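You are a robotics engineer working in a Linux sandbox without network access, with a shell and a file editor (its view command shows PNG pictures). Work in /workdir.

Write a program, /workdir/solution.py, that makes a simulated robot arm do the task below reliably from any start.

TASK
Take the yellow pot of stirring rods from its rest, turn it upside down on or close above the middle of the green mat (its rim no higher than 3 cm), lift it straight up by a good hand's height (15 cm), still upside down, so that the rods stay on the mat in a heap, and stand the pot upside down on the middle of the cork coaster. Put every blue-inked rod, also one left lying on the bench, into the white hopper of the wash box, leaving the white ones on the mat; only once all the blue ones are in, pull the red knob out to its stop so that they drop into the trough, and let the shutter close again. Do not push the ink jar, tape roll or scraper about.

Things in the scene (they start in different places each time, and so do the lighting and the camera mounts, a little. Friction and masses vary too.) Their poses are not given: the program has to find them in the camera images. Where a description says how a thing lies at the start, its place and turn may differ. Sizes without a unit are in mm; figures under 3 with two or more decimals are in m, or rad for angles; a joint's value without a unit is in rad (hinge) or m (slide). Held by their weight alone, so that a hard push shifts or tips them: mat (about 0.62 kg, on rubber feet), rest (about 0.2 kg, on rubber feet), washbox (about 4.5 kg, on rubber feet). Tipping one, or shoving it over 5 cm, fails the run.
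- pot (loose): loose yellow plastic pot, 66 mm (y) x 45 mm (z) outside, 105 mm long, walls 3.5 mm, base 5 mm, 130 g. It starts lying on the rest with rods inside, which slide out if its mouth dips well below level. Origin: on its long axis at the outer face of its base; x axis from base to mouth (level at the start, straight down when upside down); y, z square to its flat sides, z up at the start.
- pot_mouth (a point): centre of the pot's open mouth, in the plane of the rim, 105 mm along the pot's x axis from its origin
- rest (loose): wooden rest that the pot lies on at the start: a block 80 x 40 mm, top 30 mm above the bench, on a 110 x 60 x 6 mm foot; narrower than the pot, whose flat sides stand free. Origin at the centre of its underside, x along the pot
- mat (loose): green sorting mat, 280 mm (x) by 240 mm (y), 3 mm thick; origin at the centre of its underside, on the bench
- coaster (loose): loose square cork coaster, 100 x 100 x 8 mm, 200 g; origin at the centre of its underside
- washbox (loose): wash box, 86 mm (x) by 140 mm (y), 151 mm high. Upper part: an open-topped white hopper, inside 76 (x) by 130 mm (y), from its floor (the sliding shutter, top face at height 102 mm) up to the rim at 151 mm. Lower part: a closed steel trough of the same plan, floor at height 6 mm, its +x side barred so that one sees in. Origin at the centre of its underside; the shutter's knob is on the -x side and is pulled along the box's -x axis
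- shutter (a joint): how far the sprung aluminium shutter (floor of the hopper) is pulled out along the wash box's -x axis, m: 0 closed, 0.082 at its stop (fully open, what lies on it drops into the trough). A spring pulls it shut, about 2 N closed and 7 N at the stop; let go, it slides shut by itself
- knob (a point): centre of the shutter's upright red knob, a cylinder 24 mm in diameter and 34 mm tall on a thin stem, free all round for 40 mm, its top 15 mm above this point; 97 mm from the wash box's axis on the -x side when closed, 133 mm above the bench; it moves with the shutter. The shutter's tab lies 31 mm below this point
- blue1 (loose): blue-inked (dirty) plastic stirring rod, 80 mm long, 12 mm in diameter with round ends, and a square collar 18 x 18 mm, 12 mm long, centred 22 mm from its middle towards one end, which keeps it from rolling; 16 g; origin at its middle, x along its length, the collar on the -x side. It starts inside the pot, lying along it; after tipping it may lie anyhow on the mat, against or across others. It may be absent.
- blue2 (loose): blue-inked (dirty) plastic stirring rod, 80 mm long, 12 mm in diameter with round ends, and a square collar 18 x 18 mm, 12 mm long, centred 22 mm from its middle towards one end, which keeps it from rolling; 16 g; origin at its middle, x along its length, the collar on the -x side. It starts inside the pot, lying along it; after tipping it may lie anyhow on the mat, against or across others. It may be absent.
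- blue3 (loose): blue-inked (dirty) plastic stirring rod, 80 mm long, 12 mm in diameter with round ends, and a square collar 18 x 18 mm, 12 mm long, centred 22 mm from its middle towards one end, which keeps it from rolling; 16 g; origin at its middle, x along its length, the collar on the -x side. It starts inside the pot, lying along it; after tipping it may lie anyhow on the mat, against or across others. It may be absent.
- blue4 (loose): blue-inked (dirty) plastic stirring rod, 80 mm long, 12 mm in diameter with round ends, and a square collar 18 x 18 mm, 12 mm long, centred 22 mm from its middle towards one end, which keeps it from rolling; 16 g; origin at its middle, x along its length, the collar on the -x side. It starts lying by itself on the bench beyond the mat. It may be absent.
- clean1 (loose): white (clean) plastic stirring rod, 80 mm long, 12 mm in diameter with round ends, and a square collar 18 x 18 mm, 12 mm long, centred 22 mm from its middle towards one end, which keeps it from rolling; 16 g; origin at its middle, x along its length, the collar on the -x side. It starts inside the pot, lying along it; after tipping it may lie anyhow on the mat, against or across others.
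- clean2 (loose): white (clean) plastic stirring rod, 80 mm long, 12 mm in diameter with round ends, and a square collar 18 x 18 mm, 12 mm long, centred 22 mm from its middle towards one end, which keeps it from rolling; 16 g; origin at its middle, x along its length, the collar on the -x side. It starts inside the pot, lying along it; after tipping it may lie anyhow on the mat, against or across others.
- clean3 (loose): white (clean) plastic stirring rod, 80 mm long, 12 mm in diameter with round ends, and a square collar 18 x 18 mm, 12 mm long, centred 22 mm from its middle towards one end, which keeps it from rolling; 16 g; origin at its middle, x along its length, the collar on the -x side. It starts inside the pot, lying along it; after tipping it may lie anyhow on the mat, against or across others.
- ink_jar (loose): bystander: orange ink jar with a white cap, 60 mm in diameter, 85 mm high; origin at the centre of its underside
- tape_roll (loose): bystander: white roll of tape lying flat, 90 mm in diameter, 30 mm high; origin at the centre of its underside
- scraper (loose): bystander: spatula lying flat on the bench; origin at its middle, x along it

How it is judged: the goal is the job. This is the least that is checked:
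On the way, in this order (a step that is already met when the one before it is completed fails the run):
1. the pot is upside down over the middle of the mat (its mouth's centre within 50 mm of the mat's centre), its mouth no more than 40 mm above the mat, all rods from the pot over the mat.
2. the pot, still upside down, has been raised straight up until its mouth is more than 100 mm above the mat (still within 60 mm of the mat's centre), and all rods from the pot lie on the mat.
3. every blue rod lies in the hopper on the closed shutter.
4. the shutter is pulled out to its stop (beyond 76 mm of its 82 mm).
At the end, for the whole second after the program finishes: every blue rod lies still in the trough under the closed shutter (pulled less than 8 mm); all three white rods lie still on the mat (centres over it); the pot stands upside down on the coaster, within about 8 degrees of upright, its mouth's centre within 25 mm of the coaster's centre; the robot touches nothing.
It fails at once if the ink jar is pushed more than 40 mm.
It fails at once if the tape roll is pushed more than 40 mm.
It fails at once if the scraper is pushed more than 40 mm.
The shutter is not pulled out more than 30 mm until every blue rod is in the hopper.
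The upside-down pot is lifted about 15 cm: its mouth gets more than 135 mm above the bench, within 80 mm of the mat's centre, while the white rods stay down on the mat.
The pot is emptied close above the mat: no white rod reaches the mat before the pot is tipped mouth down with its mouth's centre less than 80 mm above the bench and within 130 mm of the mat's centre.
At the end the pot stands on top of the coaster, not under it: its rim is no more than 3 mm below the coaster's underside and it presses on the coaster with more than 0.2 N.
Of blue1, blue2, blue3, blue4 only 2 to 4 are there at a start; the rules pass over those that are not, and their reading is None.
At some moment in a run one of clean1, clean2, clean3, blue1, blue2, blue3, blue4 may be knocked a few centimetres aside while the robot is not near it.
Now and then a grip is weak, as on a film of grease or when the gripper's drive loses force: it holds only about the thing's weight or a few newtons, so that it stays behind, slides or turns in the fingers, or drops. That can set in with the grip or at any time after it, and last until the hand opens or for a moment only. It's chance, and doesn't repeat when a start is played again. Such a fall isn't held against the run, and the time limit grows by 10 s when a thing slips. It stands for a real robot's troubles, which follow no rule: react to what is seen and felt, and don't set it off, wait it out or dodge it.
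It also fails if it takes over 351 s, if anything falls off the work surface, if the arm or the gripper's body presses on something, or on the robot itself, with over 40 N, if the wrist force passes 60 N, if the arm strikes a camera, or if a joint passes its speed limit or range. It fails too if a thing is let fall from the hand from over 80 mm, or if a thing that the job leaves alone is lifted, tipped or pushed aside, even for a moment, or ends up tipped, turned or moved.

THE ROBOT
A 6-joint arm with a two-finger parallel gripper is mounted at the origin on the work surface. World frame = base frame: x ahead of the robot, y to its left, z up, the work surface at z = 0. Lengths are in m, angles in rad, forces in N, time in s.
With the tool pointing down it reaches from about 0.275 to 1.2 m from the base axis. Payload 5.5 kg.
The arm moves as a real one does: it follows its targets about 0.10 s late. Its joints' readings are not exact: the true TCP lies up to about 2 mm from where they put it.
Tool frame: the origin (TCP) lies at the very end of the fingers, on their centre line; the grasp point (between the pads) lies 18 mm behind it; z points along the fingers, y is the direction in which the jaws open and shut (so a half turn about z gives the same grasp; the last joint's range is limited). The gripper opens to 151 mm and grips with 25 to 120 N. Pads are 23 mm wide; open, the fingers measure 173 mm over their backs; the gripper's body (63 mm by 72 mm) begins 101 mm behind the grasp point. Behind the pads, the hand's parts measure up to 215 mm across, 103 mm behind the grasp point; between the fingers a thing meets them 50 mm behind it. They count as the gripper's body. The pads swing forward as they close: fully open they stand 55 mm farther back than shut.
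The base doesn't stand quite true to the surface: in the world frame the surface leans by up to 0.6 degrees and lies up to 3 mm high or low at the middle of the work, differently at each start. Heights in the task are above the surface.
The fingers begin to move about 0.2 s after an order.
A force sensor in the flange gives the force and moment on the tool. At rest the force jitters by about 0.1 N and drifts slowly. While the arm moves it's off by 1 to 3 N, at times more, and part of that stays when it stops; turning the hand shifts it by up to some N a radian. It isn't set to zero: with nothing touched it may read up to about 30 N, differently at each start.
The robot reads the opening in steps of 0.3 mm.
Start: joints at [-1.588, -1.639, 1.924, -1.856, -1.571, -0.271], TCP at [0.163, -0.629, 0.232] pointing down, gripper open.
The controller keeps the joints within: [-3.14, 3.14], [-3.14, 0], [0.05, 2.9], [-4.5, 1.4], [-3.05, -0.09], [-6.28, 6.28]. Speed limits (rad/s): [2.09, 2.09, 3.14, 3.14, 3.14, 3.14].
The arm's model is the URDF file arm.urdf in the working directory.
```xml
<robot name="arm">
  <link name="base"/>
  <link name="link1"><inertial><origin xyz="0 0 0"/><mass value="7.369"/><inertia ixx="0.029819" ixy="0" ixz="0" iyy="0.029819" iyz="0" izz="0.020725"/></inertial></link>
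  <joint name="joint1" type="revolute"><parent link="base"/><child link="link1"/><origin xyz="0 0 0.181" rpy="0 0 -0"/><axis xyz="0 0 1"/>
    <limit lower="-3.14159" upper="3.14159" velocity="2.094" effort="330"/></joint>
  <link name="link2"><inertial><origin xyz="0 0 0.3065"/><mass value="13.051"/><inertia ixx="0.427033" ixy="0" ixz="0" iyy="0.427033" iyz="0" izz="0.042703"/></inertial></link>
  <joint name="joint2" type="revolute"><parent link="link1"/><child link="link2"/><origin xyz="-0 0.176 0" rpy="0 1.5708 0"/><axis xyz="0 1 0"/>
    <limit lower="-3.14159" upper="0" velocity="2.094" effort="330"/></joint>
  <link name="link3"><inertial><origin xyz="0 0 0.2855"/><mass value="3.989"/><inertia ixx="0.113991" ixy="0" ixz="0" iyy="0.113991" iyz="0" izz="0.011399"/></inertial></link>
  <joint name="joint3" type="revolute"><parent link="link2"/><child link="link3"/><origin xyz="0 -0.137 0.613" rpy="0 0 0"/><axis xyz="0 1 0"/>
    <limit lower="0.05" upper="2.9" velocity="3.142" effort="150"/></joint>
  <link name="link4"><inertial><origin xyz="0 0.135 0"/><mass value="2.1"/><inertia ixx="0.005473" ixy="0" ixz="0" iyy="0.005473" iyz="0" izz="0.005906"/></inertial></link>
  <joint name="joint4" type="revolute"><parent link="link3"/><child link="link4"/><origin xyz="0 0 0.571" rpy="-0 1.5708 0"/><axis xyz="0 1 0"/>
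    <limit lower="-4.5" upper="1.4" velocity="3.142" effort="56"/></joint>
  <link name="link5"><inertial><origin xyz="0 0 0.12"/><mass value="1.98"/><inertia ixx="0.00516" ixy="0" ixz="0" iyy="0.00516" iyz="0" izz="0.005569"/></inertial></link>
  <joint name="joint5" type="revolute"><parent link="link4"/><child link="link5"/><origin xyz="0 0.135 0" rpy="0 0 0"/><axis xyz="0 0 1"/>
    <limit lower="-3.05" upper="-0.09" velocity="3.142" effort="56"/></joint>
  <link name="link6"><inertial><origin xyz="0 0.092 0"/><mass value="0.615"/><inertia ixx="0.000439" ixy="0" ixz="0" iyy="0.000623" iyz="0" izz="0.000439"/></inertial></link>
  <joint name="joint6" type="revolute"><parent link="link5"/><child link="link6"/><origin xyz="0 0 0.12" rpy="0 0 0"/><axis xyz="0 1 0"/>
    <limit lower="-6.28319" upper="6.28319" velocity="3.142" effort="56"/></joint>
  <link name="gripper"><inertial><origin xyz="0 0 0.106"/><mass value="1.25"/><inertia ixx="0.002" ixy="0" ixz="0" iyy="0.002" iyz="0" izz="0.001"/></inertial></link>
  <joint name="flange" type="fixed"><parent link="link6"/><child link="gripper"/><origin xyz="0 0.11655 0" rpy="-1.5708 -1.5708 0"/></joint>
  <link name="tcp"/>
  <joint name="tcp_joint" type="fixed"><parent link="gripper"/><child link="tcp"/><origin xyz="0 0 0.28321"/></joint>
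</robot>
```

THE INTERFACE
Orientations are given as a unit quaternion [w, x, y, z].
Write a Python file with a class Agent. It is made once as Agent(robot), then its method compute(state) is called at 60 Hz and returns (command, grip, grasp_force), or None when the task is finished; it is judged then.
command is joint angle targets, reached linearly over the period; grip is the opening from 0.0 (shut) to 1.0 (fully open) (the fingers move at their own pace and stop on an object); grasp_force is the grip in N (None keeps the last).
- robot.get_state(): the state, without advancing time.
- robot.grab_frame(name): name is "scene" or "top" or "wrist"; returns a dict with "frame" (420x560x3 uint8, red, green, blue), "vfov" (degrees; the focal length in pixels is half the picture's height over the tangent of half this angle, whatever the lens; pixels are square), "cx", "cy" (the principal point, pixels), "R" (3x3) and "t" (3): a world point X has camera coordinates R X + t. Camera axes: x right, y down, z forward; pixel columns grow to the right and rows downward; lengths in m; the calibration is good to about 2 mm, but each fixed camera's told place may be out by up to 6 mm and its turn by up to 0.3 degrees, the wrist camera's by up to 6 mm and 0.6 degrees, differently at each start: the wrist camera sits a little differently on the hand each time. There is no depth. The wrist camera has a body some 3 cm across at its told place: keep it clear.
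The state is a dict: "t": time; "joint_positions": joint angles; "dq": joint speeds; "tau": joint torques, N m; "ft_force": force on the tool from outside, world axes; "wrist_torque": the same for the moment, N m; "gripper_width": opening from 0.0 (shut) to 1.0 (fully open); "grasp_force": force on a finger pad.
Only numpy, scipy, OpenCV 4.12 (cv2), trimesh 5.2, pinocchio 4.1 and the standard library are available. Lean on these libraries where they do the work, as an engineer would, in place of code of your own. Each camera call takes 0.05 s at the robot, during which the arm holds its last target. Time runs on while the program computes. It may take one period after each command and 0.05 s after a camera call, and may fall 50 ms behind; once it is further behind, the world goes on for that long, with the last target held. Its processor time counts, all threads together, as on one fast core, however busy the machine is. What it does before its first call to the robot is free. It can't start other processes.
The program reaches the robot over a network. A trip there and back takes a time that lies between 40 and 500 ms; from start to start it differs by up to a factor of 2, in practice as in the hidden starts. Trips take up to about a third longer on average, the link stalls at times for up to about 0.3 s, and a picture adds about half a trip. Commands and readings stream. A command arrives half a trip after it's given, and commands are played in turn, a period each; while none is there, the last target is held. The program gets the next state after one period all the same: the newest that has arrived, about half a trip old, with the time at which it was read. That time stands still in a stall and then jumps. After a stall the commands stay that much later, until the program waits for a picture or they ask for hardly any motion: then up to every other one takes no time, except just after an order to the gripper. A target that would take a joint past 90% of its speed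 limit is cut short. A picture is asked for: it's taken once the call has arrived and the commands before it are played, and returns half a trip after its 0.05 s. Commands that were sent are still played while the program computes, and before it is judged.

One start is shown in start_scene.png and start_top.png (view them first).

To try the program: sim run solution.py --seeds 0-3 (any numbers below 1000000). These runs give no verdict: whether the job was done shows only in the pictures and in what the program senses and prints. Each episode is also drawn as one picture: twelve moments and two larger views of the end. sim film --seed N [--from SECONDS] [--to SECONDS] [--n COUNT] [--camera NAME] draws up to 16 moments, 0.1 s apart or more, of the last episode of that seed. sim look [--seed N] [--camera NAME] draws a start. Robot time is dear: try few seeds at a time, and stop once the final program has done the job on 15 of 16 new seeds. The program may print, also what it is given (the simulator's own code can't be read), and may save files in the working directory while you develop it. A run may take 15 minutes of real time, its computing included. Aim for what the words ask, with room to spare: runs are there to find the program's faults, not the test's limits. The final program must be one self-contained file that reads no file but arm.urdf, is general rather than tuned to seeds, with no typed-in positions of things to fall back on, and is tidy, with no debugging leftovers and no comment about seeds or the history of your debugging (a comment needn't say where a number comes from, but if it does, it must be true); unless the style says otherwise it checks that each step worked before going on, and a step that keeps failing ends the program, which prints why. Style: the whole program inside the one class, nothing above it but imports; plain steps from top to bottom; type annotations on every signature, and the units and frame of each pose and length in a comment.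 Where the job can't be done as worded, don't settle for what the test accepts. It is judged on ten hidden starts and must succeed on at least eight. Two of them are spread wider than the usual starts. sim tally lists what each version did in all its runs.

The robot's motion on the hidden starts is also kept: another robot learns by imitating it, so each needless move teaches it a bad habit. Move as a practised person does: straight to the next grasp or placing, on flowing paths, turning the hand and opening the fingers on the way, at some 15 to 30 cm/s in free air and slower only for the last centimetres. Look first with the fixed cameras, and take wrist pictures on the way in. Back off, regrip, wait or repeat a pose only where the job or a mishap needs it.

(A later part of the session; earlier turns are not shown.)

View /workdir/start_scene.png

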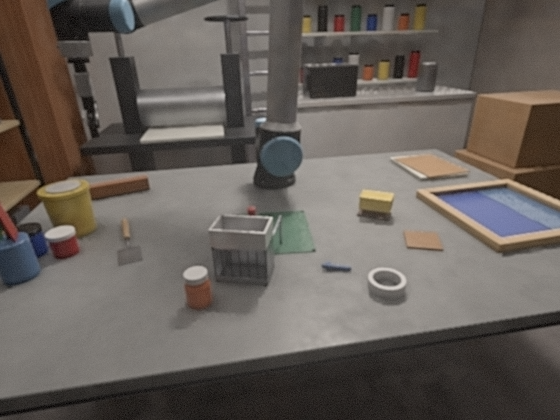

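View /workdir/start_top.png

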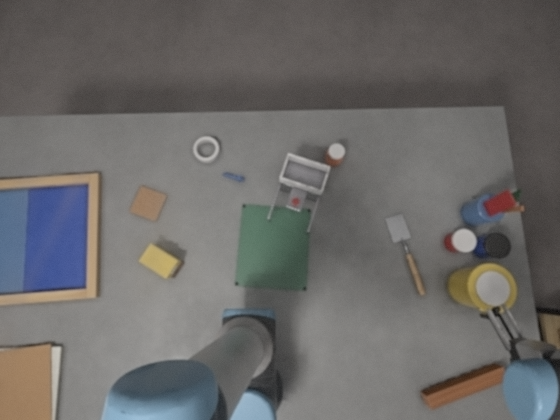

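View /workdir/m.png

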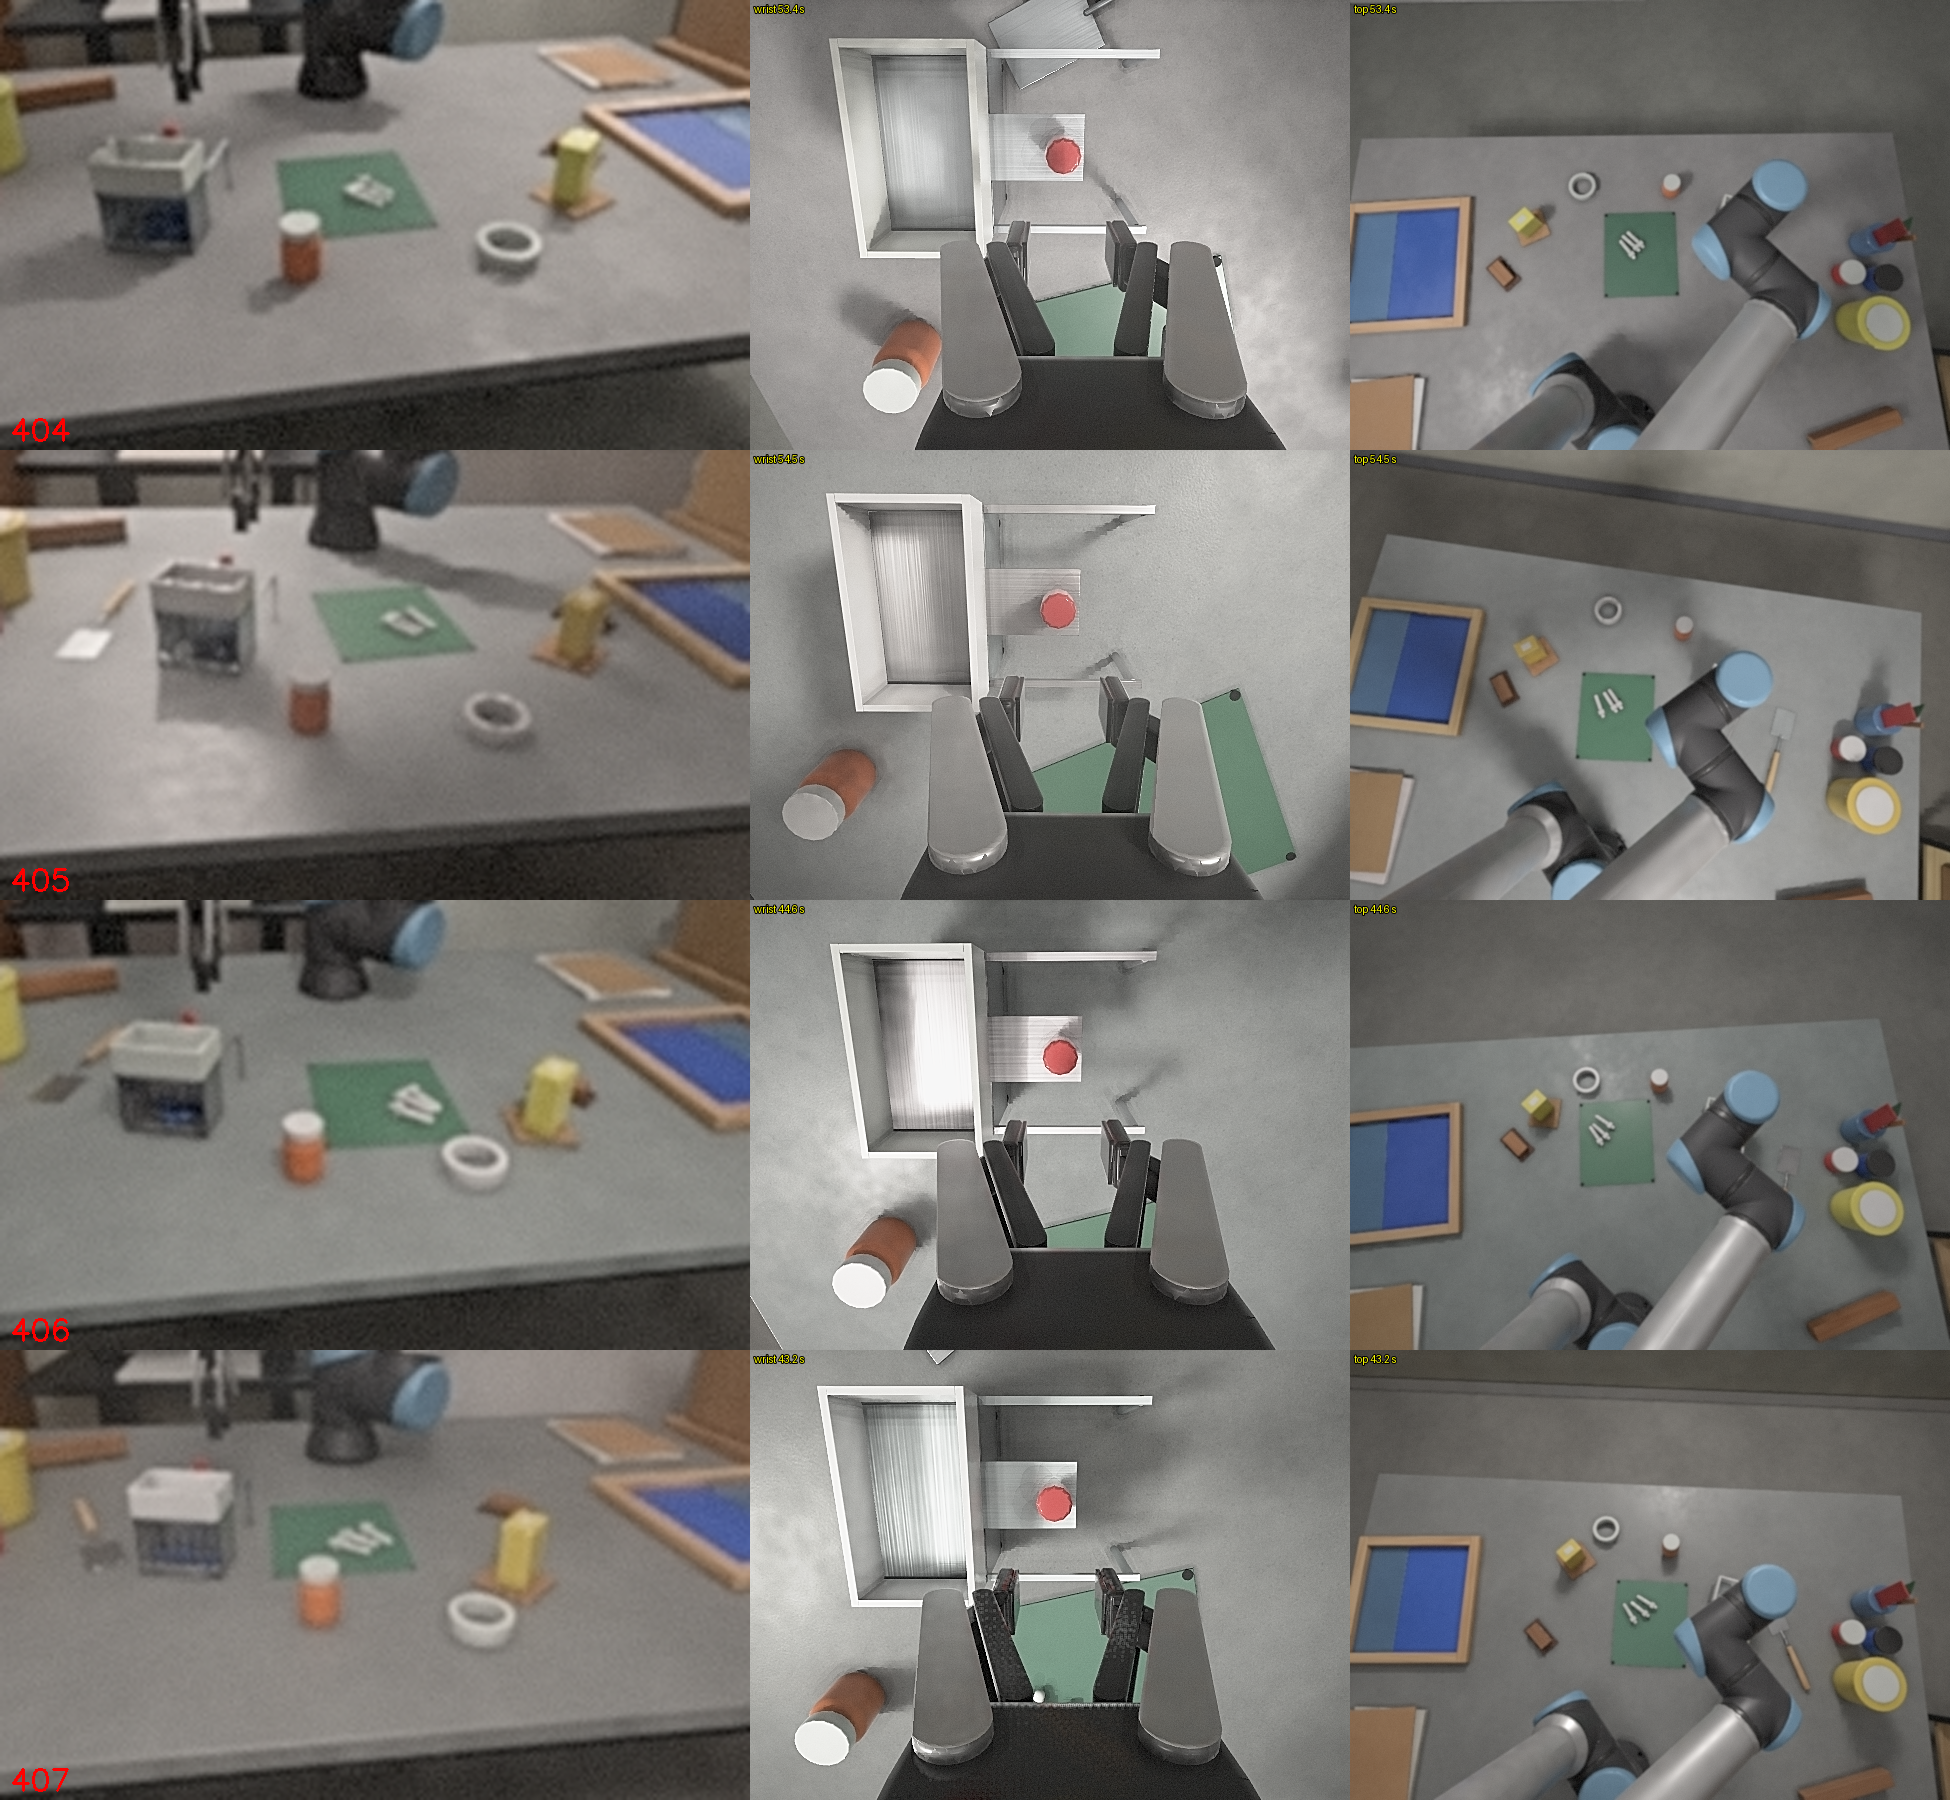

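```bash
cd /workdir; sim run solution.py --seeds 408-411; python3 dev/ends.py 408 409 410 411
```

```text
seed 408: ran (53.23 s, 0.58 s of it while the program computed)
  peaks (forces smoothed over 0.04 s; joint_speed as a share of its limit): {'wrist_N': 15.74, 'joint_speed': 0.63}
  printed:
    51.7 s: done; the blue rods are in the trough and the pot stands on the coaster.
seed 409: ran (59.67 s, 0.88 s of it while the program computed)
  peaks (forces smoothed over 0.04 s; joint_speed as a share of its limit): {'wrist_N': 15.35, 'joint_speed': 0.72}
  printed:
    58.2 s: done; the blue rods are in the trough and the pot stands on the coaster.
seed 410: ran (53.22 s, 0.45 s of it while the program computed)
  peaks (forces smoothed over 0.04 s; joint_speed as a share of its limit): {'wrist_N': 15.47, 'joint_speed': 0.7}
  printed:
    51.7 s: done; the blue rods are in the trough and the pot stands on the coaster.
seed 411: ran (55.11 s, 0.58 s of it while the program computed)
  peaks (forces smoothed over 0.04 s; joint_speed as a share of its limit): {'wrist_N': 17.31, 'joint_speed': 0.65}
  printed:
    53.6 s: done; the blue rods are in the trough and the pot stands on the coaster.
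seed 408 drawn, picture: /workdir/pics/film_76_408.png
seed 409 drawn, picture: /workdir/pics/film_76_409.png
seed 410 drawn, picture: /workdir/pics/film_76_410.png
seed 411 drawn, picture: /workdir/pics/film_76_411.png
4 run
```

View /workdir/m.png

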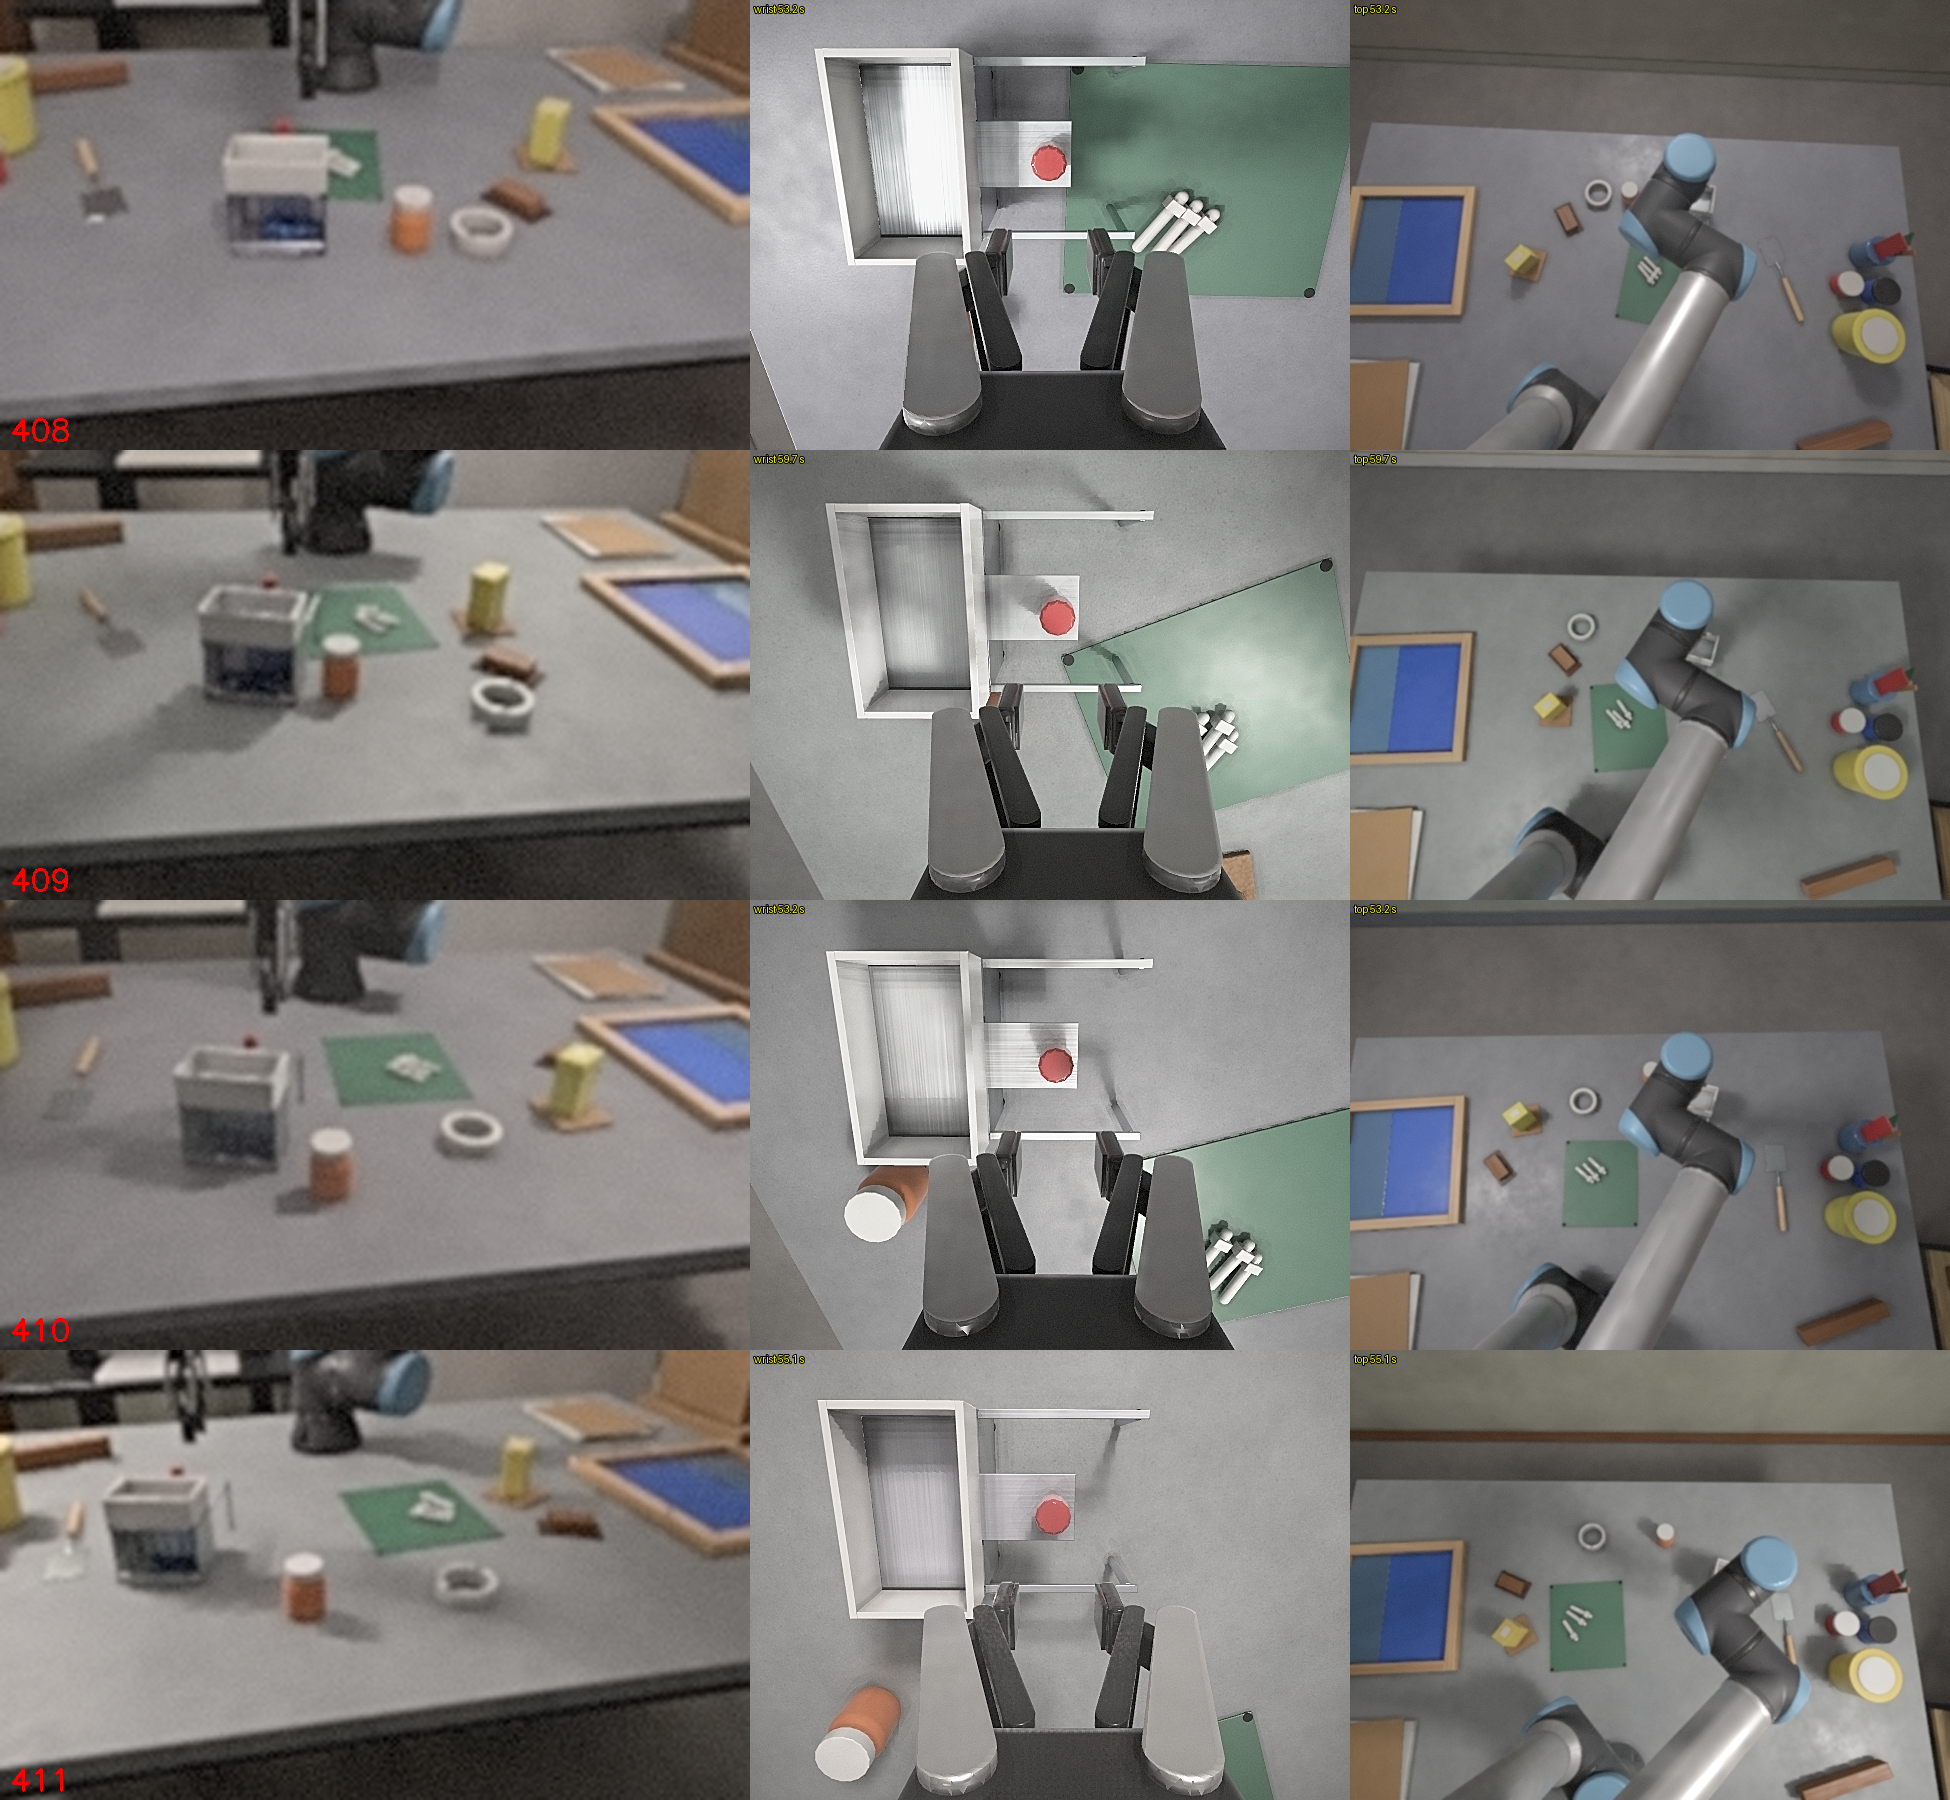

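```bash
cd /workdir; sim run solution.py --seeds 412-415; python3 dev/ends.py 412 413 414 415; sim tally | tail -1
```

```text
seed 412: ran (42.43 s, 1.09 s of it while the program computed)
  peaks (forces smoothed over 0.04 s; joint_speed as a share of its limit): {'wrist_N': 10.88, 'joint_speed': 0.5}
  printed:
    40.3 s: stopped, because a rod lies where the fingers cannot get at it.
seed 413: ran (60.0 s, 0.64 s of it while the program computed)
  peaks (forces smoothed over 0.04 s; joint_speed as a share of its limit): {'wrist_N': 15.31, 'joint_speed': 0.6}
  printed:
    58.5 s: done; the blue rods are in the trough and the pot stands on the coaster.
seed 414: ran (54.88 s, 0.62 s of it while the program computed)
  peaks (forces smoothed over 0.04 s; joint_speed as a share of its limit): {'wrist_N': 14.09, 'joint_speed': 0.47}
  printed:
    53.3 s: done; the blue rods are in the trough and the pot stands on the coaster.
seed 415: ran (80.58 s, 1.07 s of it while the program computed)
  peaks (forces smoothed over 0.04 s; joint_speed as a share of its limit): {'wrist_N': 17.96, 'joint_speed': 0.52}
  printed:
    51.7 s: the blue rod is not held; looking for it.
    55.8 s: the blue rod is not held; looking for it.
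    59.7 s: the blue rod is not held; looking for it.
    63.6 s: the blue rod is not held; looking for it.
    79.0 s: done; the blue rods are in the trough and the pot stands on the coaster.
seed 412 drawn, picture: /workdir/pics/film_80_412.png
seed 413 drawn, picture: /workdir/pics/film_80_413.png
seed 414 drawn, picture: /workdir/pics/film_80_414.png
seed 415 drawn, picture: /workdir/pics/film_80_415.png
4 run
version 25, solution.py as it stands: 16 runs, on seeds 400-415; peak wrist force 19 N, highest fall 62 mm, largest shift of a thing to be left alone 0 mm
```

View /workdir/m.png

View /workdir/pics/film_80_412.png

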